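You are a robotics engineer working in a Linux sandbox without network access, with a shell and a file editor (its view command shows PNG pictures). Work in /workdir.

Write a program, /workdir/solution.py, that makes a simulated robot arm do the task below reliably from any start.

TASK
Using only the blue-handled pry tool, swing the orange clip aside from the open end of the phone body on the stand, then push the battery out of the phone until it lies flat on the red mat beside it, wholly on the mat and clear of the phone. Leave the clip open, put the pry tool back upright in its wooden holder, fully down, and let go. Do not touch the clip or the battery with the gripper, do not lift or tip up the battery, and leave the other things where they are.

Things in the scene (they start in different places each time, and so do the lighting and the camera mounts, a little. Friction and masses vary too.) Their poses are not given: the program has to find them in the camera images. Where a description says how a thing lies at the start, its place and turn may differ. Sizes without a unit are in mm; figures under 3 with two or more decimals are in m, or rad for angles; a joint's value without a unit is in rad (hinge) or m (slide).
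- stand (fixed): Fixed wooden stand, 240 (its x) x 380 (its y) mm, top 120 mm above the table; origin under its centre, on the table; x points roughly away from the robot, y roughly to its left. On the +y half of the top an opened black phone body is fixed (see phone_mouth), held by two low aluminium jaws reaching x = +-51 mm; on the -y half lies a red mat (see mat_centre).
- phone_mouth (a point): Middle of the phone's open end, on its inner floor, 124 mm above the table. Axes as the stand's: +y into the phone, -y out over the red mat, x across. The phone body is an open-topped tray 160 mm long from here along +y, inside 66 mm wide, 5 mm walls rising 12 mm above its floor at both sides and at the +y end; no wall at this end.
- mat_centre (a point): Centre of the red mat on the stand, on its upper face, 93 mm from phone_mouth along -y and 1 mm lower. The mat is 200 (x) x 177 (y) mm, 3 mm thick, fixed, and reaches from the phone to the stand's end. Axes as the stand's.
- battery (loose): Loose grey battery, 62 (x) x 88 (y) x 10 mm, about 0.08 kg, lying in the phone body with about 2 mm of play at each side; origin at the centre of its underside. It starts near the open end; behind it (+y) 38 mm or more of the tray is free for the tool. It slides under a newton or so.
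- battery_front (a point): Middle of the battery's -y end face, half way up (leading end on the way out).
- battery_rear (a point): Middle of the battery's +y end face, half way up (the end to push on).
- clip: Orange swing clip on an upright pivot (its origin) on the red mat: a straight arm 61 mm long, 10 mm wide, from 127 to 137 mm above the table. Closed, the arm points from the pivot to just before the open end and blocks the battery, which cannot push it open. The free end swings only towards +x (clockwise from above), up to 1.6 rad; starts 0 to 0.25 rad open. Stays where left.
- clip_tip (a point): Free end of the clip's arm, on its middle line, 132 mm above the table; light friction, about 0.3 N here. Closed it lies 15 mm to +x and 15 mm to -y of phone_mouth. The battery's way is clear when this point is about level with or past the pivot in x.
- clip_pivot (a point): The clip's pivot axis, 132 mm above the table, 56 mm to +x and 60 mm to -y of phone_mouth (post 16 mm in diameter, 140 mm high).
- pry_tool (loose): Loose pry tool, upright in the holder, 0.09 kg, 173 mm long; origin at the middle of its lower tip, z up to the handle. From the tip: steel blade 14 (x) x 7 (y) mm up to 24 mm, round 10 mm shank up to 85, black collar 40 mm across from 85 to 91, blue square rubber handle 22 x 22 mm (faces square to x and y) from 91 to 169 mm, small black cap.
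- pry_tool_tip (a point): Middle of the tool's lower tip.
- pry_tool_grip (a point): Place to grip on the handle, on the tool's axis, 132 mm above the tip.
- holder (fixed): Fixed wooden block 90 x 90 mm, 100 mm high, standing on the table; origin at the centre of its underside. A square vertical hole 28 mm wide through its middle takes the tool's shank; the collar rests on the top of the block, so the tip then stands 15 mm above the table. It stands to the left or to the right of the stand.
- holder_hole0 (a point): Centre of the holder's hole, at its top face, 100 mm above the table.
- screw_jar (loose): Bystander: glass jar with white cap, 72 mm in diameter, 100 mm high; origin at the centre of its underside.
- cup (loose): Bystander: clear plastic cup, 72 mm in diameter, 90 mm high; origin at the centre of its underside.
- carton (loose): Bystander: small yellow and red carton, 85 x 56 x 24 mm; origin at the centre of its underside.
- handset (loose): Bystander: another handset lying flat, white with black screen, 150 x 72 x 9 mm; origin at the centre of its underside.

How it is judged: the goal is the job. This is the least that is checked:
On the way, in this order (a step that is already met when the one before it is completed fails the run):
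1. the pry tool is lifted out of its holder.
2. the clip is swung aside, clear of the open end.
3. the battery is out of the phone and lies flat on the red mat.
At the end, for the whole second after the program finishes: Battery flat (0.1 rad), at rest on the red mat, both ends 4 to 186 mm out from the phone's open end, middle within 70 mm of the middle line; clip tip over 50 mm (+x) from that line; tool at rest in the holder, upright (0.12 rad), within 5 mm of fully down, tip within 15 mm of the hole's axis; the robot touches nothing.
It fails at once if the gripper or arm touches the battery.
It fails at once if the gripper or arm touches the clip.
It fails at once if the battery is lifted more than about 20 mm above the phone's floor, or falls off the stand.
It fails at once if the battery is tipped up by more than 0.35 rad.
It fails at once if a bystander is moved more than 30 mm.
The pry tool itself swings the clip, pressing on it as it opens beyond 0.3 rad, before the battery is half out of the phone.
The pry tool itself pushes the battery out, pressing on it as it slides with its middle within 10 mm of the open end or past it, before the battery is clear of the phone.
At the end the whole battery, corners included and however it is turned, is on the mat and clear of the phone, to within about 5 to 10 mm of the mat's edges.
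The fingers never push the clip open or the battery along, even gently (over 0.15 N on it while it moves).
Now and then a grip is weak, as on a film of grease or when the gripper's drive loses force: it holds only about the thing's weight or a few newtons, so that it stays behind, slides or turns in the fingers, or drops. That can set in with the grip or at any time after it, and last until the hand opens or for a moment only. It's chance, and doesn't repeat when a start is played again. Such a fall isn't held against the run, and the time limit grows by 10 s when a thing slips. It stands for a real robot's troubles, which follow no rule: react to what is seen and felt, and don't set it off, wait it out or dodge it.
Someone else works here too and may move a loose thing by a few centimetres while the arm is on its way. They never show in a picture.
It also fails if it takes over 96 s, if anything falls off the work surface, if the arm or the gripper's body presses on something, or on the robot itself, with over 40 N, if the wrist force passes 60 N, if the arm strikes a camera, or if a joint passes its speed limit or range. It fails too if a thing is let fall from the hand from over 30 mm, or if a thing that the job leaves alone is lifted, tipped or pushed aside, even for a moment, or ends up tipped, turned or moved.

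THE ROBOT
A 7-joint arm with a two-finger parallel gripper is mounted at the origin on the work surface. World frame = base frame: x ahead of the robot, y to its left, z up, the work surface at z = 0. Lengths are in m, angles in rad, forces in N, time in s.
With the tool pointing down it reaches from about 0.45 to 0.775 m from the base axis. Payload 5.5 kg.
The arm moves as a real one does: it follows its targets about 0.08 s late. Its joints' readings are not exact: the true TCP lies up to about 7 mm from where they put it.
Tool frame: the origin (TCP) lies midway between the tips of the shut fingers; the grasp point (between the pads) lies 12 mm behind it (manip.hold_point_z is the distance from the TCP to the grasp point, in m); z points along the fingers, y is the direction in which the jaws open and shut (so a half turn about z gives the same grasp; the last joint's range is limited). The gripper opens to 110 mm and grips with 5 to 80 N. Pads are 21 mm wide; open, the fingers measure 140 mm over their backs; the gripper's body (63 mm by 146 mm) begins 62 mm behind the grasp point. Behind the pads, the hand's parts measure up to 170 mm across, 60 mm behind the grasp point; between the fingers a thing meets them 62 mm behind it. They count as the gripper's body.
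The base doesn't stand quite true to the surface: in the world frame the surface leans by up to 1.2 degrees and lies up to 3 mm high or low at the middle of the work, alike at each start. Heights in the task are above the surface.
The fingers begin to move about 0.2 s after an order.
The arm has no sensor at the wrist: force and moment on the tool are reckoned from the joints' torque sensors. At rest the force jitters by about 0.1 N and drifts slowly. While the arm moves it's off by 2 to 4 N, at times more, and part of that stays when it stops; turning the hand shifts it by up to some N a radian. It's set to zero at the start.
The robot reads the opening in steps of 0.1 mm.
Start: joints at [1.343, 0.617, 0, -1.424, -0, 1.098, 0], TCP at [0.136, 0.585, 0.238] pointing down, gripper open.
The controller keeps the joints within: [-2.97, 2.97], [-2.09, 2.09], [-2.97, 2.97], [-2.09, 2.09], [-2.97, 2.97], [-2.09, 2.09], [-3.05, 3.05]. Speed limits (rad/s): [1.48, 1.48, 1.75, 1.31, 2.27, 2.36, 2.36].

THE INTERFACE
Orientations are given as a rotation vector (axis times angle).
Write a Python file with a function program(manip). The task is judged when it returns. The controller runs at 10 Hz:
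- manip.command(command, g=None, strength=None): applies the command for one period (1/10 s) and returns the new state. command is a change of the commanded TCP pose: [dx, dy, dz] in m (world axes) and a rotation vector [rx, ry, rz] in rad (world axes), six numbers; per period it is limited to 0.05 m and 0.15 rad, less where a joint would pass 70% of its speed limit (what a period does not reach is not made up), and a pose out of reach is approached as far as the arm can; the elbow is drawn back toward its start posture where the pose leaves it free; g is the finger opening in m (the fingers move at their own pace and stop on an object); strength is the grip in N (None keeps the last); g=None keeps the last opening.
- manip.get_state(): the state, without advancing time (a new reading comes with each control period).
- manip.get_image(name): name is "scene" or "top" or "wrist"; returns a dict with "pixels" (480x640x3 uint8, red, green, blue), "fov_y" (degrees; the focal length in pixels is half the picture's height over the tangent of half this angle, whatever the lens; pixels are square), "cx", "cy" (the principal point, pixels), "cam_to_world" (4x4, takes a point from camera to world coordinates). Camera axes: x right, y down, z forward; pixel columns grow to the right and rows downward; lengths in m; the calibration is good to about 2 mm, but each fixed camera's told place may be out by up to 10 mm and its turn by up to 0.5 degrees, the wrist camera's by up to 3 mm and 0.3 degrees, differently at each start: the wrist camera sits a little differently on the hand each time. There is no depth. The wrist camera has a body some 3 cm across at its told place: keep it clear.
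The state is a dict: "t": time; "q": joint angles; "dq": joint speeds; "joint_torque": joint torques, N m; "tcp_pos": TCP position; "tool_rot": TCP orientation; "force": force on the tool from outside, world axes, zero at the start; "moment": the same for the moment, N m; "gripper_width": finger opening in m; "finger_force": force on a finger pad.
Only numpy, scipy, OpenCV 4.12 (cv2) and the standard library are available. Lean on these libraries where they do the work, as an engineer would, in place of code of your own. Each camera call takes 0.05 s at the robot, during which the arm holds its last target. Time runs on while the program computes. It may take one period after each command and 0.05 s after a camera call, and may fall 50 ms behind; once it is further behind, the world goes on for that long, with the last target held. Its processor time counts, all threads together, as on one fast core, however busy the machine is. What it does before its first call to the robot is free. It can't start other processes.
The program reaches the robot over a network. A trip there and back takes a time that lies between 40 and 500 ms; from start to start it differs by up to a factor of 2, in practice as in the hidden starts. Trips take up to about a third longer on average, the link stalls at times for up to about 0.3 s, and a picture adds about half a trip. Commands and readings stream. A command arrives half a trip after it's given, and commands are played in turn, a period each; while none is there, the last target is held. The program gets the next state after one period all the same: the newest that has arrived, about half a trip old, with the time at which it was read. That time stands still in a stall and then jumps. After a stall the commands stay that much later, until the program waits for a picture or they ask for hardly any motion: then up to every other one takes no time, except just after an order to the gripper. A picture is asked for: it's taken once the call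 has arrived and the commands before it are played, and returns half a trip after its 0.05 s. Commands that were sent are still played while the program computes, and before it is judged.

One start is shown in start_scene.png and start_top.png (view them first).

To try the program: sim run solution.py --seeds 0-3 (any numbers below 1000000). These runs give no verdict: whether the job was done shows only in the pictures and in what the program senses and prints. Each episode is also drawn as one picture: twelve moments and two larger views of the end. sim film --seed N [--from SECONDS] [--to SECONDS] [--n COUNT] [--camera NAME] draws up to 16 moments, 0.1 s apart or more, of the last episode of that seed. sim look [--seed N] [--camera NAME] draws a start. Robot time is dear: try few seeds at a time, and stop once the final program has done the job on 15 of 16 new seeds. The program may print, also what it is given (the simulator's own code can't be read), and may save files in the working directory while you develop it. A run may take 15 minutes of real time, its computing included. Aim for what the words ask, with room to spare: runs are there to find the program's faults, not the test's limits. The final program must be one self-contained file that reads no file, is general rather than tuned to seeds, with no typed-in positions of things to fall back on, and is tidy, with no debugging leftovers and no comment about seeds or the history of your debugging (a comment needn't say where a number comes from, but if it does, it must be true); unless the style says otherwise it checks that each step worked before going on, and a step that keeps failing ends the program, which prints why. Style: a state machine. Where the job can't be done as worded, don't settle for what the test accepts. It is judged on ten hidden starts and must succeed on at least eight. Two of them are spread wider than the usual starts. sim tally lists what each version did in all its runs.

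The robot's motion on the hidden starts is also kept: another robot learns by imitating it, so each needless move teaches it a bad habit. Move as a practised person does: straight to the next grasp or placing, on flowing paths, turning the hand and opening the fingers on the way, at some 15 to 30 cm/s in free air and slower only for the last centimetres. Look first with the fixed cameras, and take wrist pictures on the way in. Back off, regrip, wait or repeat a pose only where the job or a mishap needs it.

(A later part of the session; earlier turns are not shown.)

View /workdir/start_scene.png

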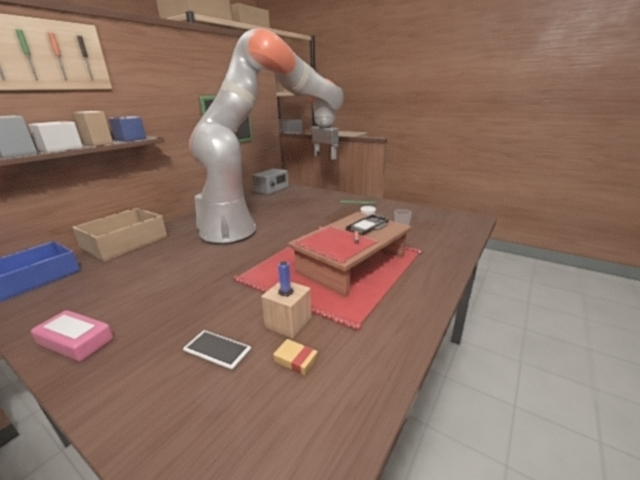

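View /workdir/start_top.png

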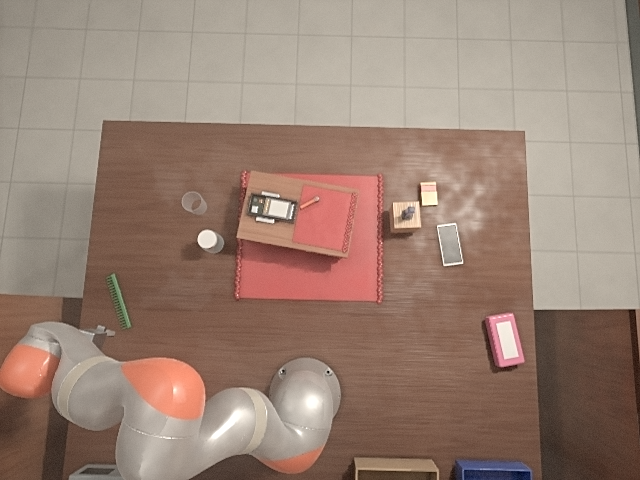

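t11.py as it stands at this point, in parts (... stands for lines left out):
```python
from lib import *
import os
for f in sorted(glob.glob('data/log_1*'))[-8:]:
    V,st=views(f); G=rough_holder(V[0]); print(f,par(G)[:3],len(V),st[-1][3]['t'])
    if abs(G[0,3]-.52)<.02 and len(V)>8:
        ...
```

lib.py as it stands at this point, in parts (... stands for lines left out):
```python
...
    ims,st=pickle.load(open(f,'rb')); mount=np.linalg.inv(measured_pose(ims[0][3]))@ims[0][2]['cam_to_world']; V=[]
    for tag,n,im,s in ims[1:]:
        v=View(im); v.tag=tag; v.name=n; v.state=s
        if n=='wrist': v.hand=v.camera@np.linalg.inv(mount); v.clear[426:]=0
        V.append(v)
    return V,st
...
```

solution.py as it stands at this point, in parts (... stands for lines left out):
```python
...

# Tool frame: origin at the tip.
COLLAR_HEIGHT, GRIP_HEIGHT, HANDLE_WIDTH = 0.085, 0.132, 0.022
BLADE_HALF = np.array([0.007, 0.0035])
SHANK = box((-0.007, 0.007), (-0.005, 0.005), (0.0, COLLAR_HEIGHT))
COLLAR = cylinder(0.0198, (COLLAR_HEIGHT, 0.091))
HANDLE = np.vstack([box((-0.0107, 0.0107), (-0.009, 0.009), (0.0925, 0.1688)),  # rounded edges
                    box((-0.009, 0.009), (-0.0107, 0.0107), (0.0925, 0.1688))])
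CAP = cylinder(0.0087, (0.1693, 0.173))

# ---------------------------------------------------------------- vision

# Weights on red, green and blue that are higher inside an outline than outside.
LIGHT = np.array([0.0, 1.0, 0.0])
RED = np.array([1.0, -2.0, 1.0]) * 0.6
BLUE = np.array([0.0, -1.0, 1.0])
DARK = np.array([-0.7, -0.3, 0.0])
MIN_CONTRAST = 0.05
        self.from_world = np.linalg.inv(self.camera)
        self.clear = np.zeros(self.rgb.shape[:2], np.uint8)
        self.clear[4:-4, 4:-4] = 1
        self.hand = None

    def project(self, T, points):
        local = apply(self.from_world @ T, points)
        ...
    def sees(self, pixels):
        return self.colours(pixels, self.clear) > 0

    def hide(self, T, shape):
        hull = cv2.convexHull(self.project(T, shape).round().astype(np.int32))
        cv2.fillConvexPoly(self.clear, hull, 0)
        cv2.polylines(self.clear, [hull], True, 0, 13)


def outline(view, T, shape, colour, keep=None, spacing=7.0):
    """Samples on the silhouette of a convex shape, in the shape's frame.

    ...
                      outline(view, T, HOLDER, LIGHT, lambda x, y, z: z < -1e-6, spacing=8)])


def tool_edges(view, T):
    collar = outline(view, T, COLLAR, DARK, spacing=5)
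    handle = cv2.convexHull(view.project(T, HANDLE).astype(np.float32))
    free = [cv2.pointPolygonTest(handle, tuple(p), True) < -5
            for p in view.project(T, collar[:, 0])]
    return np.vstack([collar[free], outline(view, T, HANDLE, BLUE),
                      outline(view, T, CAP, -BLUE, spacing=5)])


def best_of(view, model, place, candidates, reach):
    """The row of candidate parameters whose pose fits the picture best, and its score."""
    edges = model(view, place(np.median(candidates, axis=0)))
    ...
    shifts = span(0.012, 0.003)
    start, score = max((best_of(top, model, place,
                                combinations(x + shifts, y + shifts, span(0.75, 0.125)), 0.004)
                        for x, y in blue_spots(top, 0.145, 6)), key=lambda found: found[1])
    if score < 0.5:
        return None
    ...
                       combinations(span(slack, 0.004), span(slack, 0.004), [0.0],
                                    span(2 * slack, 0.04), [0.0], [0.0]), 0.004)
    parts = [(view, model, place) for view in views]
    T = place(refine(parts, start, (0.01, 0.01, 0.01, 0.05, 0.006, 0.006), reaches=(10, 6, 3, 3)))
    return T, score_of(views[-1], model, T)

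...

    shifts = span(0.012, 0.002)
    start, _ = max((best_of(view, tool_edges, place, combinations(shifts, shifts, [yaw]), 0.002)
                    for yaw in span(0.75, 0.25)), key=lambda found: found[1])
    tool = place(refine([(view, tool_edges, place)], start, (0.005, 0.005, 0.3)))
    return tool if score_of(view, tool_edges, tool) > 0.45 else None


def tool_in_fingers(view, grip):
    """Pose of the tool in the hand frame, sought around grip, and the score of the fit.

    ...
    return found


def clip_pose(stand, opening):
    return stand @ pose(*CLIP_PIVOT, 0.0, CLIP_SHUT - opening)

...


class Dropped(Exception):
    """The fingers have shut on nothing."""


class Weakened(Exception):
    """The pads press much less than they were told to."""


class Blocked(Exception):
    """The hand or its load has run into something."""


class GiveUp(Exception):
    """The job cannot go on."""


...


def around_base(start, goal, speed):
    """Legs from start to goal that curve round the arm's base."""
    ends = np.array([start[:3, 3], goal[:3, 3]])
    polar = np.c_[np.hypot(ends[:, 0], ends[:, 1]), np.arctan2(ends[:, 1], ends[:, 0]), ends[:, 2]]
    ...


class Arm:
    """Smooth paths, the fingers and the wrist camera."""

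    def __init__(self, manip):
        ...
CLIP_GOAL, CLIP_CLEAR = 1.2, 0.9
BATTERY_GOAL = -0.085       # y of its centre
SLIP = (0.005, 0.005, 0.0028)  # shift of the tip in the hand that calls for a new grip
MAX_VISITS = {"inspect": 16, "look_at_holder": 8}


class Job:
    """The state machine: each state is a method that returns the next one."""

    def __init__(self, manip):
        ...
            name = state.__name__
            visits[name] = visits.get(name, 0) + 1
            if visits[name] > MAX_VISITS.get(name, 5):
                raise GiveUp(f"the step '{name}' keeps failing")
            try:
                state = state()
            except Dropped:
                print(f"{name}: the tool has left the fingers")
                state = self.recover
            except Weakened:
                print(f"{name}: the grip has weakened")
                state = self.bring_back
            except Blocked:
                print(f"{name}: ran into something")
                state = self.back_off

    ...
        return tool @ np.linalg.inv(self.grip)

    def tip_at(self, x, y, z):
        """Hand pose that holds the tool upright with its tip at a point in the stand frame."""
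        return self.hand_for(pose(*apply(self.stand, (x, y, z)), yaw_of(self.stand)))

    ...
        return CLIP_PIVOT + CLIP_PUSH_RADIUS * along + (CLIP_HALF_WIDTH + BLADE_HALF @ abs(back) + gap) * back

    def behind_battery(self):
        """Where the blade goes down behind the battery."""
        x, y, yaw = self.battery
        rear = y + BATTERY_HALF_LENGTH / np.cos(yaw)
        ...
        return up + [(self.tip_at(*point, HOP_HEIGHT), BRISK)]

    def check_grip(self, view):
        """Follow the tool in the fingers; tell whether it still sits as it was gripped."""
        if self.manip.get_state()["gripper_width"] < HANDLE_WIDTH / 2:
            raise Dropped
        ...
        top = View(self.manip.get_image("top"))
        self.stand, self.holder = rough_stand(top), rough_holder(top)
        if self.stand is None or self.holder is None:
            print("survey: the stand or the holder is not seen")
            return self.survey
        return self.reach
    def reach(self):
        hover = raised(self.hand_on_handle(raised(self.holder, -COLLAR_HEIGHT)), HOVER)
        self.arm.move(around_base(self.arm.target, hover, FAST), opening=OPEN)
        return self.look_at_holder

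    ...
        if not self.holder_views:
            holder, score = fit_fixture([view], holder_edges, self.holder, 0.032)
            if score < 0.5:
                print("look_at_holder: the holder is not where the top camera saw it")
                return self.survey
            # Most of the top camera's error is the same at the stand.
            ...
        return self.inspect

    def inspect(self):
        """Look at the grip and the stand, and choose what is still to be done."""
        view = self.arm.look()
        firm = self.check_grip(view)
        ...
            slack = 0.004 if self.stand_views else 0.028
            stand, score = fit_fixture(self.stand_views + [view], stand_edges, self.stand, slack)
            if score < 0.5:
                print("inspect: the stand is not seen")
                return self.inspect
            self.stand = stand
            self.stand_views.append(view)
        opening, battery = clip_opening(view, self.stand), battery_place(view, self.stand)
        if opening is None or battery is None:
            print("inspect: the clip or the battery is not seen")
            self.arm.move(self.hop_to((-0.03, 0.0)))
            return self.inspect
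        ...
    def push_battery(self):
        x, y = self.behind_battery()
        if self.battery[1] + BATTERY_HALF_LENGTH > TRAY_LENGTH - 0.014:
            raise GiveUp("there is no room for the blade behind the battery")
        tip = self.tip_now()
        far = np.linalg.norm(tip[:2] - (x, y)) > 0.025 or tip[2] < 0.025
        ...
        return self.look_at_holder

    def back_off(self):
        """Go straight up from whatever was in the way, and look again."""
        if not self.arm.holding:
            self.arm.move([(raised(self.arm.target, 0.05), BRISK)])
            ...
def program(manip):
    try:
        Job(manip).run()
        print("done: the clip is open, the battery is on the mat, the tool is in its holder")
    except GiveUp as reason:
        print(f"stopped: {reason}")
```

```bash
cd /workdir; python3 - <<'E'
s=open('p1.py').read()
a=s.index("def tool_edges"); b=s.index("def best_of")
s=s[:a]+'''def tool_edges(view, T):
    collar = outline(view, T, COLLAR, DARK, spacing=4)
    covers = [view.hull(T, HANDLE)] + view.fingers
    free = [all(cv2.pointPolygonTest(cover, tuple(p), True) < -5 for cover in covers)
            for p in view.project(T, collar[:, 0])]
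    return np.vstack([collar[free], outline(view, T, HANDLE, BLUE),
                      outline(view, T, CAP, -BLUE, spacing=5)])


'''+s[b:]
s=s.replace('''        self.hand = None
''','''        self.hand, self.fingers = None, []
''')
a=s.index("    def hide(self"); b=s.index("def outline")
s=s[:a]+'''    def hull(self, T, shape):
        return cv2.convexHull(self.project(T, shape).round().astype(np.int32))

    def hide(self, hulls):
        for hull in hulls:
            cv2.fillConvexPoly(self.clear, hull, 0)
            cv2.polylines(self.clear, [hull], True, 0, 13)


'''+s[b:]
s=s.replace("0.05, 0.006, 0.006)","0.05, 0.012, 0.012)").replace("> 0.45 else None","> 0.6 else None")
s=s.replace("0.0107","0.0109").replace("-0.009, 0.009","-0.0091, 0.0091")
a=s.index("def tool_in_fingers"); b=s.index("def clip_pose")
s=s[:a]+'''def tool_in_fingers(view, grip, fresh=False):
    """Pose of the tool in the hand frame, sought around grip, and the score of the fit.

    Between flat pads the tool can only slide in their plane and turn about their normal.
    For a fresh grip, where the fingers' middle lies in the picture is sought as well.
    """
    at_pads = pose(z=GRIP_HEIGHT)

    def place(p):
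        slid = pose(p[0], p[1], p[2], pitch=p[3])
        return view.hand @ grip @ at_pads @ slid @ np.linalg.inv(at_pads)

    def fit(start):
        spread = (0.003, 0.001, 0.001, 0.03) if fresh else (0.003, 0.0001, 0.005, 0.05)
        T = place(refine([(view, tool_edges, place)], start, spread, reaches=(6, 4, 3)))
        return np.linalg.inv(view.hand) @ T, score_of(view, tool_edges, T)

    def search(*axes):
        return best_of(view, tool_edges, place, combinations(*axes), 0.0015)

    if fresh:
        return fit(search(span(0.004, 0.001), span(0.004, 0.001), [0.0], span(0.04, 0.02))[0])
    found = fit(np.zeros(4))
    if found[1] < 0.75:
        starts = [search(span(0.0075, 0.0015), [0.0], np.arange(-0.046, 0.02, 0.002), pitch + span(0.06, 0.03))
                  for pitch in span(0.75, 0.15)]
        for start, _ in sorted(starts, key=by_score)[-3:]:
            found = max(found, fit(start), key=by_score)
    return found


def lying_tool(views, guess):
    """Pose of the fallen tool fitted to wrist pictures, and the score of the fit."""
    at_pads = pose(z=GRIP_HEIGHT)

    def place(p):
        return guess @ at_pads @ pose(*p) @ np.linalg.inv(at_pads)

    shifts = span(0.012, 0.003)
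    start, _ = best_of(views[-1], tool_edges, place, combinations(shifts, shifts, shifts, [0], [0], [0]), 0.003)
    T = place(refine([(view, tool_edges, place) for view in views], start,
                     (0.01, 0.01, 0.01, 0.1, 0.1, 0.1), reaches=(10, 6, 4, 3)))
    return T, score_of(views[-1], tool_edges, T)


def fallen_tool(view):
    """Pose of the fallen tool, its x axis up, from its blue handle; None if it is not seen."""
    blue = (view.rgb[..., 2] - view.rgb[..., :2].max(-1)) / (view.rgb.sum(-1) + 20)
    _, labels, stats, _ = cv2.connectedComponentsWithStats(np.uint8(blue > 0.04) * view.clear)
    areas = stats[:, cv2.CC_STAT_AREA]
    found = (None, 0.55)
    for label in [k for k in np.argsort(-areas) if k > 0 and areas[k] > 200][:3]:
        pixels = np.argwhere(labels == label)[:, ::-1]
        rays = np.c_[(pixels - view.centre) / view.focal, np.ones(len(pixels))] @ view.camera[:3, :3].T
        rays /= -rays[:, 2:]
        axis = np.linalg.eigh(np.cov(rays[:, :2].T))[1][:, 1]
        for heading in np.arctan2(axis[1], axis[0]) + np.array([0, np.pi]):
            def place(p):
                middle = view.camera[:3, 3] + np.multiply.outer(view.camera[2, 3] - p[0], rays.mean(0))
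                return pose(*middle.T, heading + np.pi, p[1] - np.pi / 2) @ pose(z=p[2] - GRIP_HEIGHT)

            start, _ = best_of(view, tool_edges, place,
                               combinations(np.arange(0.01, 0.18, 0.01), span(0.45, 0.15), span(0.012, 0.003)),
                               0.003)
            found = max(found, lying_tool([view], place(start)), key=by_score)
    return found[0]


'''+s[b:]
s=s.replace("key=lambda found: found[1]","key=by_score")
s=s.replace("def best_of(",'''def by_score(found):
    return found[1]


def best_of(''')
s=s.replace('''CAP = cylinder(0.0087, (0.1693, 0.173))
''','''CAP = cylinder(0.0087, (0.1693, 0.173))


def finger_shapes(opening):
    """The two fingers in the hand frame, whose origin is the TCP."""
    return [box((-0.0105, 0.0105), side * (opening / 2 + np.array([0, 0.017])), (0, -0.075))
            for side in (1, -1)]
''')
s=s.replace("BLADE_HALF = np.array([0.007, 0.0035])","BLADE_HALF_THICKNESS = 0.0035")
open('p1.py','w').write(s)
E
cat > p2.py <<'E'


# ---------------------------------------------------------------- motion

PERIOD = 0.1
FAST, BRISK, WORK, SLOW = 0.28, 0.18, 0.10, 0.06
BLEND = np.array([1, 3, 4, 3, 1]) / 12
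JOINT_SPEEDS = 0.58 * np.array([1.48, 1.48, 1.31, 2.27, 2.36, 2.36])  # all but the third joint
TURN_RATE = 1.35
SHOULDER_HEIGHT, UPPER_ARM, FOREARM, WRIST_TO_TCP = 0.36, 0.42, 0.40, 0.284
OPEN = 0.06
GRIP_FORCE, LIGHT_GRIP_FORCE, BLOCKED_FORCE = 25.0, 12.0, 14.0
HAND_DOWN = pose(pitch=np.pi)
BODY_ROW = 426  # the gripper's body fills the wrist picture below this row


class Dropped(Exception):
    """The fingers have shut on nothing."""


class Weakened(Exception):
    """The pads press much less than they were told to."""


class Blocked(Exception):
    """The hand or its load has run into something."""


class GiveUp(Exception):
    """The job cannot go on."""


def measured_pose(state):
    T = pose(*state["tcp_pos"])
    T[:3, :3] = Rotation.from_rotvec(state["tool_rot"]).as_matrix()
    return T


def raised(T, height):
    return pose(z=height) @ T


def joints_for(hands):
    """Angles of all joints but the third, which is taken as zero, for a stack of hand poses."""
    x, y, z = (hands[:, :3, 3] - WRIST_TO_TCP * hands[:, :3, 2] - (0, 0, SHOULDER_HEIGHT)).T
    base = np.arctan2(y, x)
    cosine = (x * x + y * y + z * z - UPPER_ARM ** 2 - FOREARM ** 2) / (2 * UPPER_ARM * FOREARM)
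    elbow = np.arccos(np.clip(cosine, -1, 1))
    shoulder = (np.arctan2(np.hypot(x, y), z)
                - np.arctan2(FOREARM * np.sin(elbow), UPPER_ARM + FOREARM * np.cos(elbow)))
    forearm = Rotation.from_euler("ZY", np.c_[base, shoulder + elbow])
    wrist = (forearm.inv() * Rotation.from_matrix(hands[:, :3, :3])).as_euler("ZYZ")
    return np.unwrap(np.c_[base, shoulder, elbow, wrist], axis=0)


def joint_margin(legs):
    """How far a path stays from the joints' limits, a straight elbow and a straight wrist."""
    joints = joints_for(np.array([T for T, _ in legs]))
    low = np.array([-2.97, -2.09, 0.3, -2.97, 0.1, -3.05])
    high = np.array([2.97, 2.09, 2.09, 2.97, 2.09, 3.05])
    return np.minimum(joints - low, high - joints).min()


def around_base(start, goal, speed):
    """Legs from start to goal that curve round the arm's base."""
    ends = np.array([start[:3, 3], goal[:3, 3]])
    polar = np.c_[np.hypot(ends[:, 0], ends[:, 1]), np.arctan2(ends[:, 1], ends[:, 0]), ends[:, 2]]
    turn = Slerp([0, 1], Rotation.from_matrix([start[:3, :3], goal[:3, :3]]))
    legs = []
    for share in np.linspace(0, 1, 13)[1:]:
        radius, bearing, height = polar[0] + share * (polar[1] - polar[0])
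        T = pose(radius * np.cos(bearing), radius * np.sin(bearing), height)
        T[:3, :3] = turn(share).as_matrix()
        legs.append((T, speed))
    return legs


class Arm:
    """Smooth paths, the fingers and the wrist camera."""

    def __init__(self, manip):
        self.manip = manip
        self.target = measured_pose(manip.get_state())
        self.mount = np.linalg.inv(self.target) @ manip.get_image("wrist")["cam_to_world"]
        self.strength = GRIP_FORCE
        self.holding = False

    def step(self, change, opening=None):
        state = self.manip.command(change, g=opening, strength=self.strength)
        self.target[:3, 3] += change[:3]
        self.target[:3, :3] = Rotation.from_rotvec(change[3:]).as_matrix() @ self.target[:3, :3]
        return state

    def fingers(self, opening, periods):
        for _ in range(periods):
            self.step(np.zeros(6), opening)

    def is_weak(self):
        return self.manip.get_state()["finger_force"] < 0.7 * self.strength

    def is_empty(self):
        return self.manip.get_state()["gripper_width"] < HANDLE_WIDTH / 2

    def plan(self, legs):
        """One change of pose per period, through (hand pose, speed) legs with rounded corners."""
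        poses = np.array([self.target] + [T for T, _ in legs])
        turns = Rotation.from_matrix(poses[:, :3, :3])
        durations = np.max([
            np.linalg.norm(np.diff(poses[:, :3, 3], axis=0), axis=1) / [speed for _, speed in legs],
            (turns[1:] * turns[:-1].inv()).magnitude() / TURN_RATE,
            (abs(np.diff(joints_for(poses), axis=0)) / JOINT_SPEEDS).max(1)], axis=0)
        times = np.append(0, np.cumsum(durations + 1e-6))
        margin = len(BLEND) - 1
        ticks = np.clip(np.arange(-margin, np.ceil(times[-1] / PERIOD) + margin + 1) * PERIOD, 0, times[-1])
        points = np.array([np.convolve(np.interp(ticks, times, k), BLEND, "valid") for k in poses[:, :3, 3].T]).T
        turns = Slerp(times, turns)(ticks)
        turns = Rotation.concatenate([turns[k:k + len(BLEND)].mean(BLEND) for k in range(len(points))])
        return np.c_[np.diff(points, axis=0), (turns[1:] * turns[:-1].inv()).as_rotvec()]

    def move(self, legs, opening=None, guarded=False, needs_grip=False):
        """Follow the legs, watching the grip and, if guarded, the force on the hand."""
        rest_force = np.array(self.manip.get_state()["force"])
        for change in self.plan(legs):
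            state = self.step(change, opening)
            dropped = self.holding and self.is_empty()
            if dropped or (needs_grip and self.is_weak()):
                for share in (0.75, 0.5, 0.25):
                    self.step(change * share)
                raise Dropped(state["tcp_pos"]) if dropped or self.is_empty() else Weakened
            if guarded and np.linalg.norm(state["force"] - rest_force) > BLOCKED_FORCE:
                raise Blocked

    def picture(self):
        view = View(self.manip.get_image("wrist"))
        view.hand = view.camera @ np.linalg.inv(self.mount)
        return view

    def look(self):
        """A wrist picture, with the hand's pose and the fingers' outlines at that moment."""
        view = self.picture()
        if np.linalg.norm(view.hand[:3, 3] - self.target[:3, 3]) > 0.002:
            # The last path was cut short: let the arm settle and go on from where it is.
            self.fingers(None, 3)
            view = self.picture()
            self.target = view.hand.copy()
        view.clear[BODY_ROW:] = 0
        opening = self.manip.get_state()["gripper_width"]
        view.fingers = [view.hull(view.hand, shape) for shape in finger_shapes(opening)]
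        return view


# ---------------------------------------------------------------- the job

HOVER = 0.09                    # fingers above their place on the handle
CARRY_HEIGHT = 0.061            # tool tip above the phone's floor, as are the next three
HOP_HEIGHT = 0.045
CLIP_PUSH_HEIGHT = 0.006
BATTERY_PUSH_HEIGHT = 0.0042
CLIP_PUSH_RADIUS = 0.044
CLIP_GOAL, CLIP_CLEAR = 1.15, 0.88
BATTERY_GOAL = -0.085           # y of its centre
SLIP = (0.005, 0.005, 0.0028)   # shift of the tip along the hand's axes that calls for a new grip
HOLE_TRIES = (0.0, 0.007, -0.007)
MAX_VISITS = {"inspect": 16, "look_at_holder": 8, "close": 8, "stow": 8, "reach": 8}


class Job:
    """The state machine: each state is a method that returns the next one."""

    def __init__(self, manip):
        self.manip = manip
        self.arm = Arm(manip)
        self.stand = self.holder = self.tool = None
        self.holder_seen = False
        self.stand_views = []
        self.grip = None        # the tool in the hand frame
        self.first_grip = None  # the same as it was gripped; None once that no longer holds
        self.stow_yaw = None
        self.misses = 0
        self.lost_at = self.tool_view = None
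        self.opening, self.battery = 0.0, None
        self.work_done = False

    def run(self):
        state, visits = self.survey, {}
        while state is not None:
            name = state.__name__
            visits[name] = visits.get(name, 0) + 1
            if visits[name] > MAX_VISITS.get(name, 5):
                raise GiveUp(f"the step '{name}' keeps failing")
            try:
                state = state()
            except Dropped as drop:
                print(f"{name}: the tool has left the fingers")
                self.arm.holding, self.lost_at = False, np.array(drop.args[0][:2])
                at_holder = np.linalg.norm(self.lost_at - self.holder[:2, 3]) < 0.05
                state = self.withdraw if at_holder else self.find_fallen
            except Weakened:
                print(f"{name}: the grip has weakened")
                state = self.bring_back
            except Blocked:
                print(f"{name}: ran into something")
                state = self.back_off

    # -- places

    def hand_for(self, tool):
        return tool @ np.linalg.inv(self.grip)

    def hand_on_handle(self, tool):
        grasp = apply(tool, (0, 0, GRIP_HEIGHT - self.manip.hold_point_z))
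        return pose(*grasp, yaw_of(tool)) @ HAND_DOWN

    def tip_at(self, x, y, z, yaw=0.0):
        """Hand pose that holds the tool upright with its tip at a point in the stand frame."""
        return self.hand_for(self.stand @ pose(x, y, z, yaw))

    def tip_in(self, frame):
        return (np.linalg.inv(frame) @ self.arm.target @ self.grip)[:3, 3]

    def tip_over_hole(self, height):
        aside = pose(x=HOLE_TRIES[self.misses % len(HOLE_TRIES)])
        return self.hand_for(self.holder @ pose(z=height, yaw=self.stow_yaw) @ aside)

    def beside_clip(self, opening, gap):
        """The blade's (x, y, yaw) when its flat faces the clip's arm across a gap."""
        arm = clip_pose(np.eye(4), opening)
        x, y, _ = apply(arm, (CLIP_PUSH_RADIUS, CLIP_HALF_WIDTH + BLADE_HALF_THICKNESS + gap, 0))
        return x, y, yaw_of(arm) - np.pi

    def behind_battery(self):
        """Where the blade goes down behind the battery."""
        x, y, yaw = self.battery
        rear = y + BATTERY_HALF_LENGTH / np.cos(yaw)
        return x, min(rear + 0.016, (rear + TRAY_LENGTH - 0.004) / 2)

    def hop_to(self, x, y):
        """Legs that take the tip over a point, clear of the stand's things; none if it is there."""
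        tip = self.tip_in(self.stand)
        if tip[2] < 0.025:
            return [(self.tip_at(*tip[:2], 0.028), BRISK), (self.tip_at(x, y, HOP_HEIGHT), BRISK)]
        return [(self.tip_at(x, y, HOP_HEIGHT), BRISK)] if np.linalg.norm(tip[:2] - (x, y)) > 0.03 else []

    # -- checks

    def battery_is_out(self):
        x, y, yaw = self.battery
        corners = apply(pose(x, y, 0.0, yaw), BATTERY_TOP)
        return (abs(corners[:, 0]) < 0.095).all() and (abs(corners[:, 1] + 0.093) < 0.08).all()

    def check_grip(self, view):
        """Follow the tool in the fingers; tell whether it still sits as it was gripped."""
        if self.arm.is_empty():
            raise Dropped(view.hand[:3, 3])
        seen, _ = tool_in_fingers(view, self.grip)
        if self.first_grip is not None and (abs(seen - self.first_grip)[:3, 3] > SLIP).any():
            print(f"the tool has slipped by {np.linalg.norm((seen - self.grip)[:3, 3]) * 1000:.0f} mm")
            self.first_grip = None
        if self.first_grip is None:
            self.grip = seen
        view.hide(view.fingers + [view.hull(view.hand @ self.grip, shape) for shape in (SHANK, COLLAR, HANDLE)])
        return self.first_grip is not None

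    def hand_is_clear(self, hand):
        """Whether the open hand stays off the table, the stand with its things, and the holder."""
        shapes = finger_shapes(0.045) + [box((-0.032, 0.032), (-0.085, 0.085), (-0.07, -0.16)),
                                         self.arm.mount[:3, 3] + box(*[(-0.02, 0.02)] * 3)]
        points = apply(hand, np.vstack([combinations(*np.linspace(s.min(0), s.max(0), 7).T) for s in shapes]))
        x, y, yaw = self.battery if self.battery is not None else (0.0, 0.06, 0.0)
        solids = [(self.stand, (-2, -2, -1), (2, 2, -MOUTH_HEIGHT)),
                  (self.stand, (-0.124, -0.2, -1), (0.124, 0.185, -0.001)),
                  (self.stand, (-0.053, -0.003, -1), (0.053, 0.168, 0.014)),
                  (self.stand @ pose(x, y, 0.0, yaw), (-0.035, -0.048, -1), (0.035, 0.048, 0.014)),
                  (clip_pose(self.stand, self.opening), (-0.012, -0.012, -1), (0.066, 0.012, 0.02)),
                  (self.holder, (-0.049, -0.049, -1), (0.049, 0.049, 0.0))]
        for frame, low, high in solids:
            local = apply(np.linalg.inv(frame), points)
            if ((local > low) & (local < high)).all(1).any():
                return False
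        return True

    # -- states: taking the tool

    def survey(self):
        top = View(self.manip.get_image("top"))
        self.stand, self.holder = rough_stand(top), rough_holder(top)
        if self.stand is None or self.holder is None:
            print("survey: the stand or the holder is not seen")
            return self.survey
        return self.reach

    def reach(self, first=()):
        hover = raised(self.hand_on_handle(raised(self.holder, -COLLAR_HEIGHT)), HOVER)
        start = first[-1][0] if first else self.arm.target
        self.arm.move([*first, *around_base(start, hover, FAST)], opening=OPEN)
        return self.look_at_holder

    def look_at_holder(self):
        view = self.arm.look()
        view.hide(view.fingers)
        if not self.holder_seen:
            holder, score = fit_fixture([view], holder_edges, self.holder, 0.032)
            if score < 0.5:
                print("look_at_holder: the holder is not where the top camera saw it")
                return self.survey
            # Most of the top camera's error is the same at the stand.
            self.stand[:2, 3] += holder[:2, 3] - self.holder[:2, 3]
            self.holder, self.holder_seen = holder, True
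        self.tool = tool_in_holder(view, self.holder)
        if self.tool is None:
            print("look_at_holder: the tool is not in its holder")
            self.lost_at = self.holder[:2, 3]
            return self.find_fallen
        return None if self.work_done else self.grasp

    def grasp(self):
        on_handle = self.hand_on_handle(self.tool)
        legs = [(raised(on_handle, height), BRISK) for height in (0.06, 0.015)
                if self.arm.target[2, 3] > on_handle[2, 3] + height]
        self.arm.move(legs + [(on_handle, SLOW)], guarded=True)
        return self.close

    def close(self):
        """Shut the fingers on the handle, wherever the tool is, and see how it sits in them."""
        self.arm.strength = GRIP_FORCE
        self.arm.fingers(0.0, 5)
        view = self.arm.look()
        standing = self.tool[2, 2] > 0.95
        width = self.manip.get_state()["gripper_width"]
        if abs(width - HANDLE_WIDTH) > 0.003:
            print(f"close: the fingers are {width * 1000:.0f} mm apart")
            self.arm.fingers(OPEN, 3)
            return self.withdraw if standing else self.find_fallen
        if self.arm.is_weak():
            print("close: the grip is weak")
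            self.arm.fingers(0.045, 3)
            return self.close
        # The fingers have drawn the tool to their middle and squared it up.
        before = np.linalg.inv(view.hand) @ self.tool
        side = np.sign(before[1, 1])
        pitch = np.arctan2(before[0, 2], before[2, 2])
        expected = pose(before[0, 3], 0.0, before[2, 3], pitch=pitch) @ pose(yaw=0.0 if side > 0 else np.pi)
        self.grip, _ = tool_in_fingers(view, expected, fresh=True)
        self.arm.holding, self.misses = True, 0
        if not standing:
            self.first_grip = None
            return self.stand_up
        self.grip[2, 3] = expected[2, 3]
        self.first_grip, self.stow_yaw = self.grip, 0.0
        return self.carry

    # -- states: the work on the stand

    def carry(self):
        clear = raised(self.arm.target, COLLAR_HEIGHT + 0.06)
        x, y = self.beside_clip(self.opening, 0.009)[:2] if self.opening < CLIP_CLEAR else self.behind_battery()
        over = self.tip_at(x, y, CARRY_HEIGHT)
        self.arm.move([(clear, BRISK)] + around_base(clear, over, FAST), needs_grip=True)
        return self.inspect

    def inspect(self):
        """Look at the grip and the stand, and choose what is still to be done."""
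        view = self.arm.look()
        firm = self.check_grip(view)
        if len(self.stand_views) < 2:
            slack = 0.004 if self.stand_views else 0.028
            stand, score = fit_fixture(self.stand_views + [view], stand_edges, self.stand, slack)
            if score < 0.5:
                print("inspect: the stand is not seen")
                return self.inspect
            self.stand = stand
            self.stand_views.append(view)
        opening, battery = clip_opening(view, self.stand), battery_place(view, self.stand)
        self.opening = self.opening if opening is None else opening
        self.battery = self.battery if battery is None else battery
        if opening is None or battery is None:
            print("inspect: the clip or the battery is not seen")
            return self.look_again if firm else self.bring_back
        self.work_done = opening >= CLIP_CLEAR and self.battery_is_out()
        if self.work_done or not firm:
            return self.bring_back
        if opening < CLIP_CLEAR:
            return self.bring_back if self.arm.is_weak() else self.swing_clip
        return self.push_battery

    def look_again(self):
        self.arm.move(self.hop_to(-0.03, 0.0) + [(self.tip_at(-0.03, 0.0, CARRY_HEIGHT), BRISK)])
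        return self.inspect

    def swing_clip(self):
        """Turn the blade with the clip, so that the load bears on the faces of the pads."""
        x, y, yaw = self.beside_clip(self.opening, 0.009)
        legs = self.hop_to(x, y)
        legs += [(self.tip_at(x, y, 0.022, yaw), BRISK), (self.tip_at(x, y, CLIP_PUSH_HEIGHT, yaw), SLOW)]
        for opening in np.linspace(self.opening, CLIP_GOAL, 8):
            x, y, yaw = self.beside_clip(opening, 0.0)
            legs.append((self.tip_at(x, y, CLIP_PUSH_HEIGHT, yaw), SLOW))
        x, y, yaw = self.beside_clip(CLIP_GOAL, 0.004)
        legs += [(self.tip_at(x, y, 0.028, yaw), WORK), (self.tip_at(*self.behind_battery(), HOP_HEIGHT), FAST)]
        self.arm.move(legs, guarded=True)
        return self.inspect

    def push_battery(self):
        if self.battery[1] + BATTERY_HALF_LENGTH > TRAY_LENGTH - 0.014:
            raise GiveUp("there is no room for the blade behind the battery")
        x, y = self.behind_battery()
        end = BATTERY_GOAL + BATTERY_HALF_LENGTH + BLADE_HALF_THICKNESS
        if y < end + 0.012:
            raise GiveUp("the battery lies over the edge of the mat")
        legs = self.hop_to(x, y)
        legs += [(self.tip_at(x, y, 0.022), WORK), (self.tip_at(x, y, BATTERY_PUSH_HEIGHT), SLOW),
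                 (self.tip_at(x, max(y - 0.02, end), BATTERY_PUSH_HEIGHT), SLOW),
                 (self.tip_at(x, end, BATTERY_PUSH_HEIGHT), WORK)]
        self.arm.move(legs, guarded=True)
        return self.inspect

    # -- states: putting the tool back

    def bring_back(self):
        if np.linalg.norm(self.tip_in(self.holder)[:2]) < 0.008:
            return self.stow
        height = self.tip_in(self.stand)[2]
        legs = []
        if height < 0.02:
            off_battery = pose(*self.stand[:3, :3] @ (0, 0.004, 0.015))
            legs.append((off_battery @ self.arm.target, WORK))
        up = raised(self.arm.target, max(CARRY_HEIGHT - height, 0.0))
        self.arm.move(legs + [(up, BRISK)] + around_base(up, self.tip_over_hole(0.06), FAST))
        return self.stow

    def stow(self):
        firm = self.check_grip(self.arm.look())
        return self.seat if firm or self.tip_in(self.holder)[2] < -0.015 else self.feel_for_hole

    def feel_for_hole(self):
        """A tool that has moved in the fingers is tried in the hole gently: a miss pushes it back."""
        self.arm.move([(self.tip_over_hole(0.03), BRISK), (self.tip_over_hole(0.012), WORK)], guarded=True)
        if not self.arm.is_weak():
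            self.arm.strength = LIGHT_GRIP_FORCE
        self.arm.move([(self.tip_over_hole(-0.009), SLOW / 2)], guarded=True)
        self.check_grip(self.arm.look())
        if self.tip_in(self.holder)[2] > -0.004:
            raise Blocked
        return self.seat

    def seat(self):
        height = self.tip_in(self.holder)[2]
        legs = [(self.tip_over_hole(level), speed)
                for level, speed in ((0.025, BRISK), (-0.005, WORK), (-0.07, BRISK)) if level < height]
        gap = 0.001 if self.first_grip is not None else 0.004
        self.arm.move(legs + [(self.tip_over_hole(gap - COLLAR_HEIGHT), SLOW)], guarded=True)
        self.arm.holding = False
        self.arm.fingers(OPEN, 3)
        if self.work_done or self.first_grip is None:
            return self.withdraw
        self.tool = self.holder @ pose(z=-COLLAR_HEIGHT)
        return self.close

    def withdraw(self):
        """Rise off the handle to where the whole tool is in view."""
        level = self.holder[2, 3] - COLLAR_HEIGHT + GRIP_HEIGHT + HOVER - self.manip.hold_point_z
        return self.reach([(raised(self.arm.target, max(level - self.arm.target[2, 3], 0.0)), BRISK)])

    # -- states: mishaps

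    def back_off(self):
        """Go straight up from whatever was in the way, and look again."""
        if not self.arm.holding:
            return self.withdraw if self.tool[2, 2] > 0.95 else self.find_fallen
        at_holder = np.linalg.norm(self.tip_in(self.holder)[:2]) < 0.08
        height = self.tip_in(self.holder if at_holder else self.stand)[2]
        if at_holder and height < -0.06:
            # The collar has met the block: the tool is down.
            self.arm.holding = False
            self.arm.fingers(OPEN, 3)
            return self.withdraw
        self.arm.move([(raised(self.arm.target, HOP_HEIGHT - height), BRISK)])
        if not at_holder:
            return self.inspect
        self.misses += 1
        self.first_grip = None
        return self.stow

    def view_from_above(self, point):
        """A wrist picture of the table around a point."""
        bearing, radius = np.arctan2(point[1], point[0]), np.clip(np.linalg.norm(point), 0.48, 0.68)
        above = pose(yaw=bearing) @ pose(radius, 0.0, 0.36) @ HAND_DOWN
        up = raised(self.arm.target, max(0.26 - self.arm.target[2, 3], 0.0))
        self.arm.move([(up, BRISK)] + around_base(up, above, FAST), opening=OPEN)
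        view = self.arm.look()
        view.hide(view.fingers)
        return view

    def find_fallen(self):
        self.tool_view = self.view_from_above(self.lost_at)
        self.tool = fallen_tool(self.tool_view)
        if self.tool is not None:
            self.lost_at = apply(self.tool, (0, 0, GRIP_HEIGHT))[:2]
            return self.pick_up
        print("find_fallen: the tool is not under the hand")
        aside = pose(yaw=1.2 if self.lost_at[1] < 0 else -1.2)
        self.view_from_above(apply(aside, (0.6, 0, 0))[:2])
        self.lost_at = np.array(blue_spots(View(self.manip.get_image("top")), 0.06, 1)[0])
        return self.reach if np.linalg.norm(self.lost_at - self.holder[:2, 3]) < 0.03 else self.find_fallen

    def lying_grasp(self, lean, flip, along):
        """Hand pose on the fallen tool's handle, leaning towards the handle's end."""
        middle = apply(self.tool, (0, 0, along)) + (0, 0, 0.006)
        heading = np.arctan2(self.tool[1, 2], self.tool[0, 2])
        return pose(*middle, heading, lean) @ pose(yaw=flip) @ HAND_DOWN @ pose(z=self.manip.hold_point_z)

    def way_to_holder(self, hand, grip):
        """The easiest way to raise the fallen tool upright over the hole: (margin, yaw, legs)."""
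        up = raised(hand, 0.31 - hand[2, 3])
        ways = []
        for yaw in np.arange(-3, 5) * np.pi / 4:
            over, down = (self.holder @ pose(z=z, yaw=yaw) @ np.linalg.inv(grip) for z in (0.08, -COLLAR_HEIGHT))
            legs = [(up, BRISK)] + around_base(up, over, BRISK)
            if self.hand_is_clear(down):
                ways.append((joint_margin([(hand, 0)] + legs + [(down, 0)]), yaw, legs))
        return max(ways, key=lambda way: way[0], default=(-1.0, 0.0, []))

    def pick_up(self):
        """Grip the handle at a slant, so that the hand can then hold the tool upright."""
        choices = []
        for lean, flip, along in itertools.product((0.7, 0.45, 0.2), (0.0, np.pi), (GRIP_HEIGHT, 0.115, 0.15)):
            hand = self.lying_grasp(lean, flip, along)
            if all(self.hand_is_clear(hand @ pose(z=-back)) for back in (0.0, 0.04, 0.08, 0.12)):
                near = hand @ pose(z=-0.12)
                high = raised(near, max(0.27 - near[2, 3], 0.0))
                legs = around_base(self.arm.target, high, FAST) + [(near, BRISK)]
                margin = min(joint_margin([(self.arm.target, 0)] + legs + [(hand, 0)]),
                             self.way_to_holder(hand, np.linalg.inv(hand) @ self.tool)[0])
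                choices.append((margin, (lean, flip, along), legs))
                if margin > 0.2:
                    break
        margin, choice, legs = max(choices, key=lambda c: c[0], default=(-1.0, None, None))
        if margin < 0:
            raise GiveUp("the tool has fallen where the hand cannot get at it")
        self.arm.move(legs, opening=0.045, guarded=True)
        view = self.arm.look()
        view.hide(view.fingers)
        tool, score = lying_tool([self.tool_view, view], self.tool)
        if score < 0.5:
            return self.find_fallen
        self.tool = tool
        hand = self.lying_grasp(*choice)
        self.arm.move([(hand @ pose(z=-0.03), BRISK), (hand, SLOW / 2)], guarded=True)
        return self.close

    def stand_up(self):
        _, self.stow_yaw, legs = self.way_to_holder(self.arm.target, self.grip)
        if not legs:
            raise GiveUp("the hand has no room at the holder")
        self.arm.move(legs)
        return self.stow


def program(manip):
    try:
        Job(manip).run()
        print("done: the clip is open, the battery is on the mat, the tool is in its holder")
    except GiveUp as reason:
        print(f"stopped: {reason}")
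E
cat p1.py p2.py > solution.py
sed -i "s/'survey reach.*pick_up'/'survey look_at_holder grasp close carry inspect look_again swing_clip push_battery bring_back stow feel_for_hole seat withdraw back_off find_fallen pick_up stand_up'/" dbg.py
cat >> dbg.py <<'E'
_wrapf('fallen_tool',lambda r,a:None if r is None else (apply(r,(0,0,.132)),r[:3,2],r[:3,0]))
_wrapf('lying_tool',lambda r,a:(apply(r[0],(0,0,.132)),r[0][:3,2],round(float(r[1]),2)))
E
sed -i "s/v.clear\[426:\]=0/v.clear[426:]=0; v.fingers=[v.hull(v.hand,q) for q in finger_shapes(s['gripper_width'])]/" lib.py
cat > t12.py <<'E'
from lib import *
out=[]
for f in sorted(glob.glob('data/log_1*')):
    V,st=views(f); print(f); g=None
    for v in V[1:]:
        if v.tag=='grasp' and v.state['finger_force']>15: g,s=tool_in_fingers(v,pose(-.0015,0,.12,pitch=-.015)@HAND_DOWN,True)
        elif v.tag in('inspect','stow'):
            t=time.process_time(); g,s=tool_in_fingers(v,g)
            if abs(g[0,3])>.02: out.append(draw(v,[(tool_edges,v.hand@g)],4)[1000:1800,1050:1750]); print(time.process_time()-t)
        else: continue
        print('   ',v.tag[:5],(g[:3,3]*1e3).round(1),par(g@HAND_DOWN)[4].round(3),round(s,2))
    q=np.array([s['q'] for _,_,_,s in st]); J=joints_for(np.array([measured_pose(s) for _,_,_,s in st])); print('  ik',abs(J*[1,1,-1,1,1,1]-q[:,[0,1,3,4,5,6]]).max(0))
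cv2.imwrite('m.png',np.hstack(out[-3:]))
E
python3 t12.py
```

View /workdir/m.png

```text
data/log_1799217462230.pkl
    grasp [ -4.1  -0.6 119.9] -0.037 0.88
    inspe [ -4.1  -0.7 119.4] -0.035 0.99
    inspe [ -2.8  -0.7 119. ] -0.026 0.81
    inspe [ -3.9  -0.7 119.3] -0.033 0.98
    stow [ -4.3  -0.8 120. ] -0.038 0.92
  ik [0.1003 0.0072 0.0009 0.1476 0.0046 0.0806]
data/log_1799217571227.pkl
    grasp [ -1.5   0.5 122.8] -0.023 0.96
    inspe [ -1.5   0.5 123.8] -0.027 0.98
    inspe [ -1.2   0.5 123.6] -0.024 0.86
    inspe [ -1.2   0.5 123.8] -0.024 0.99
    stow [ -1.7   0.5 123.6] -0.026 0.98
  ik [0.1631 0.0151 0.0007 0.1955 0.01   0.1243]
data/log_1799217574372.pkl
    grasp [ -2.8   0.6 121.5] -0.033 0.91
    inspe [ -1.5   0.5 122.7] -0.024 0.94
    inspe [ -0.9   0.6 122.1] -0.018 0.83
    inspe [ -1.4   0.6 122.7] -0.024 0.93
    stow [ -1.6   0.6 122.9] -0.025 0.95
  ik [0.1937 0.016  0.0007 0.1815 0.0093 0.1316]
data/log_1799217585836.pkl
    grasp [ -2.2  -1.5 120.6] -0.027 0.86
    inspe [ -1.9  -1.4 124.1] -0.036 1.0
    inspe [ -1.3  -1.4 124. ] -0.03 0.91
    inspe [ -3.3  -1.4 114.2] -0.052 0.96
    stow [ -3.   -1.4 112.2] -0.041 0.93
    grasp [ -2.2  -1.5 120.3] -0.029 0.86
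    inspe [ -0.3  -1.4 123.3] -0.024 0.93
    inspe [ -1.2  -1.4 123.2] -0.029 0.97
    stow [ -1.   -1.4 121.8] -0.022 0.95
  ik [0.2228 0.0172 0.0007 0.1828 0.009  0.1402]
data/log_1799217761666.pkl
    grasp [ -2.3  -1.8 121.4] -0.024 0.92
    inspe [ -2.2  -1.9 122.2] -0.028 0.97
    inspe [ -1.7  -1.9 122. ] -0.023 0.88
    inspe [ -2.2  -1.8 122.6] -0.029 0.96
    stow [ -2.4  -1.9 122.8] -0.031 0.93
  ik [0.1594 0.0135 0.0007 0.1796 0.0086 0.1183]
data/log_1799217762391.pkl
    grasp [ -1.6  -0.1 121.4] -0.025 0.86
    inspe [ -1.6  -0.1 122.2] -0.028 0.94
    inspe [ -1.3  -0.1 123.2] -0.031 0.86
    inspe [ -1.4  -0.1 122.4] -0.028 0.94
    stow [ -1.7  -0.1 122.9] -0.032 0.97
  ik [0.1863 0.0153 0.0007 0.1797 0.009  0.1286]
data/log_1799217762572.pkl
    grasp [ -1.5  -1.  122.5] -0.027 0.99
    inspe [ -1.4  -1.1 122.9] -0.029 1.0
    inspe [ -1.2  -1.2 123.5] -0.03 0.84
    inspe [ -1.2  -1.2 123.7] -0.031 0.98
    stow [ -1.9  -1.3 124.7] -0.039 0.93
  ik [0.09   0.0059 0.0008 0.1327 0.0035 0.0721]
data/log_1799217774538.pkl
    grasp [ -1.6   2.4 122.4] -0.024 0.85
    inspe [ -1.3   2.3 122.8] -0.023 0.98
    inspe [ -0.7   2.3 123.3] -0.021 0.83
    stow [ -1.6   2.3 123.2] -0.026 0.91
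    grasp [ -0.6   2.5 119. ] -0.013 0.78
    inspe [  1.3   2.4 118. ] 0.002 0.78
    inspe [  0.1   2.3 117.9] -0.004 0.88
    stow [ -0.2   2.3 118.8] -0.01 0.93
  ik [0.1279 0.0094 0.0009 0.1518 0.0057 0.0969]
data/log_1799217777707.pkl
    grasp [ -1.8   0.1 120.8] -0.022 0.94
    inspe [ -2.    0.1 122.2] -0.029 0.98
    inspe [ -1.5   0.1 122.7] -0.029 0.94
    inspe [ -1.9   0.2 122.6] -0.03 0.98
    stow [ -2.3   0.1 123.8] -0.038 0.99
  ik [0.1471 0.0124 0.0007 0.1776 0.0081 0.1122]
data/log_1799217779626.pkl
    grasp [ -3.7  -0.9 120.8] -0.042 0.91
    inspe [ -3.5  -0.9 121.2] -0.041 1.0
    inspe [ -1.2  -0.9 122.9] -0.023 0.9
    inspe [ -1.1  -0.8 122.9] -0.022 1.0
    stow [ -1.5  -0.9 123.3] -0.026 0.97
  ik [0.2271 0.0103 0.0007 0.1352 0.0048 0.1046]
data/log_1799217784242.pkl
    grasp [ -2.1   0.1 121.2] -0.023 0.87
    inspe [ -2.5   0.1 123.8] -0.036 0.98
0.44894831
    inspe [ 54.5   0.1 115.4] 0.394 0.89
0.05888449199999979
    inspe [ 54.9   0.1 115.7] 0.395 0.82
0.06004120699999982
    inspe [ 54.8   0.1 115.7] 0.395 0.82
0.05948145300000007
    stow [ 54.6   0.1 115.7] 0.394 0.88
  ik [0.1433 0.0118 0.0007 0.1799 0.029  0.1409]
data/log_1799217791919.pkl
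    grasp [ -2.2   1.1 122.6] -0.028 0.87
    inspe [ -2.1   1.1 123.2] -0.031 0.95
    inspe [ -1.9   1.1 123.4] -0.03 0.84
    inspe [ -2.1   1.1 123.1] -0.03 0.94
    stow [ -2.5   1.1 123.8] -0.035 0.97
  ik [0.1127 0.0102 0.0007 0.1833 0.0072 0.0944]
```

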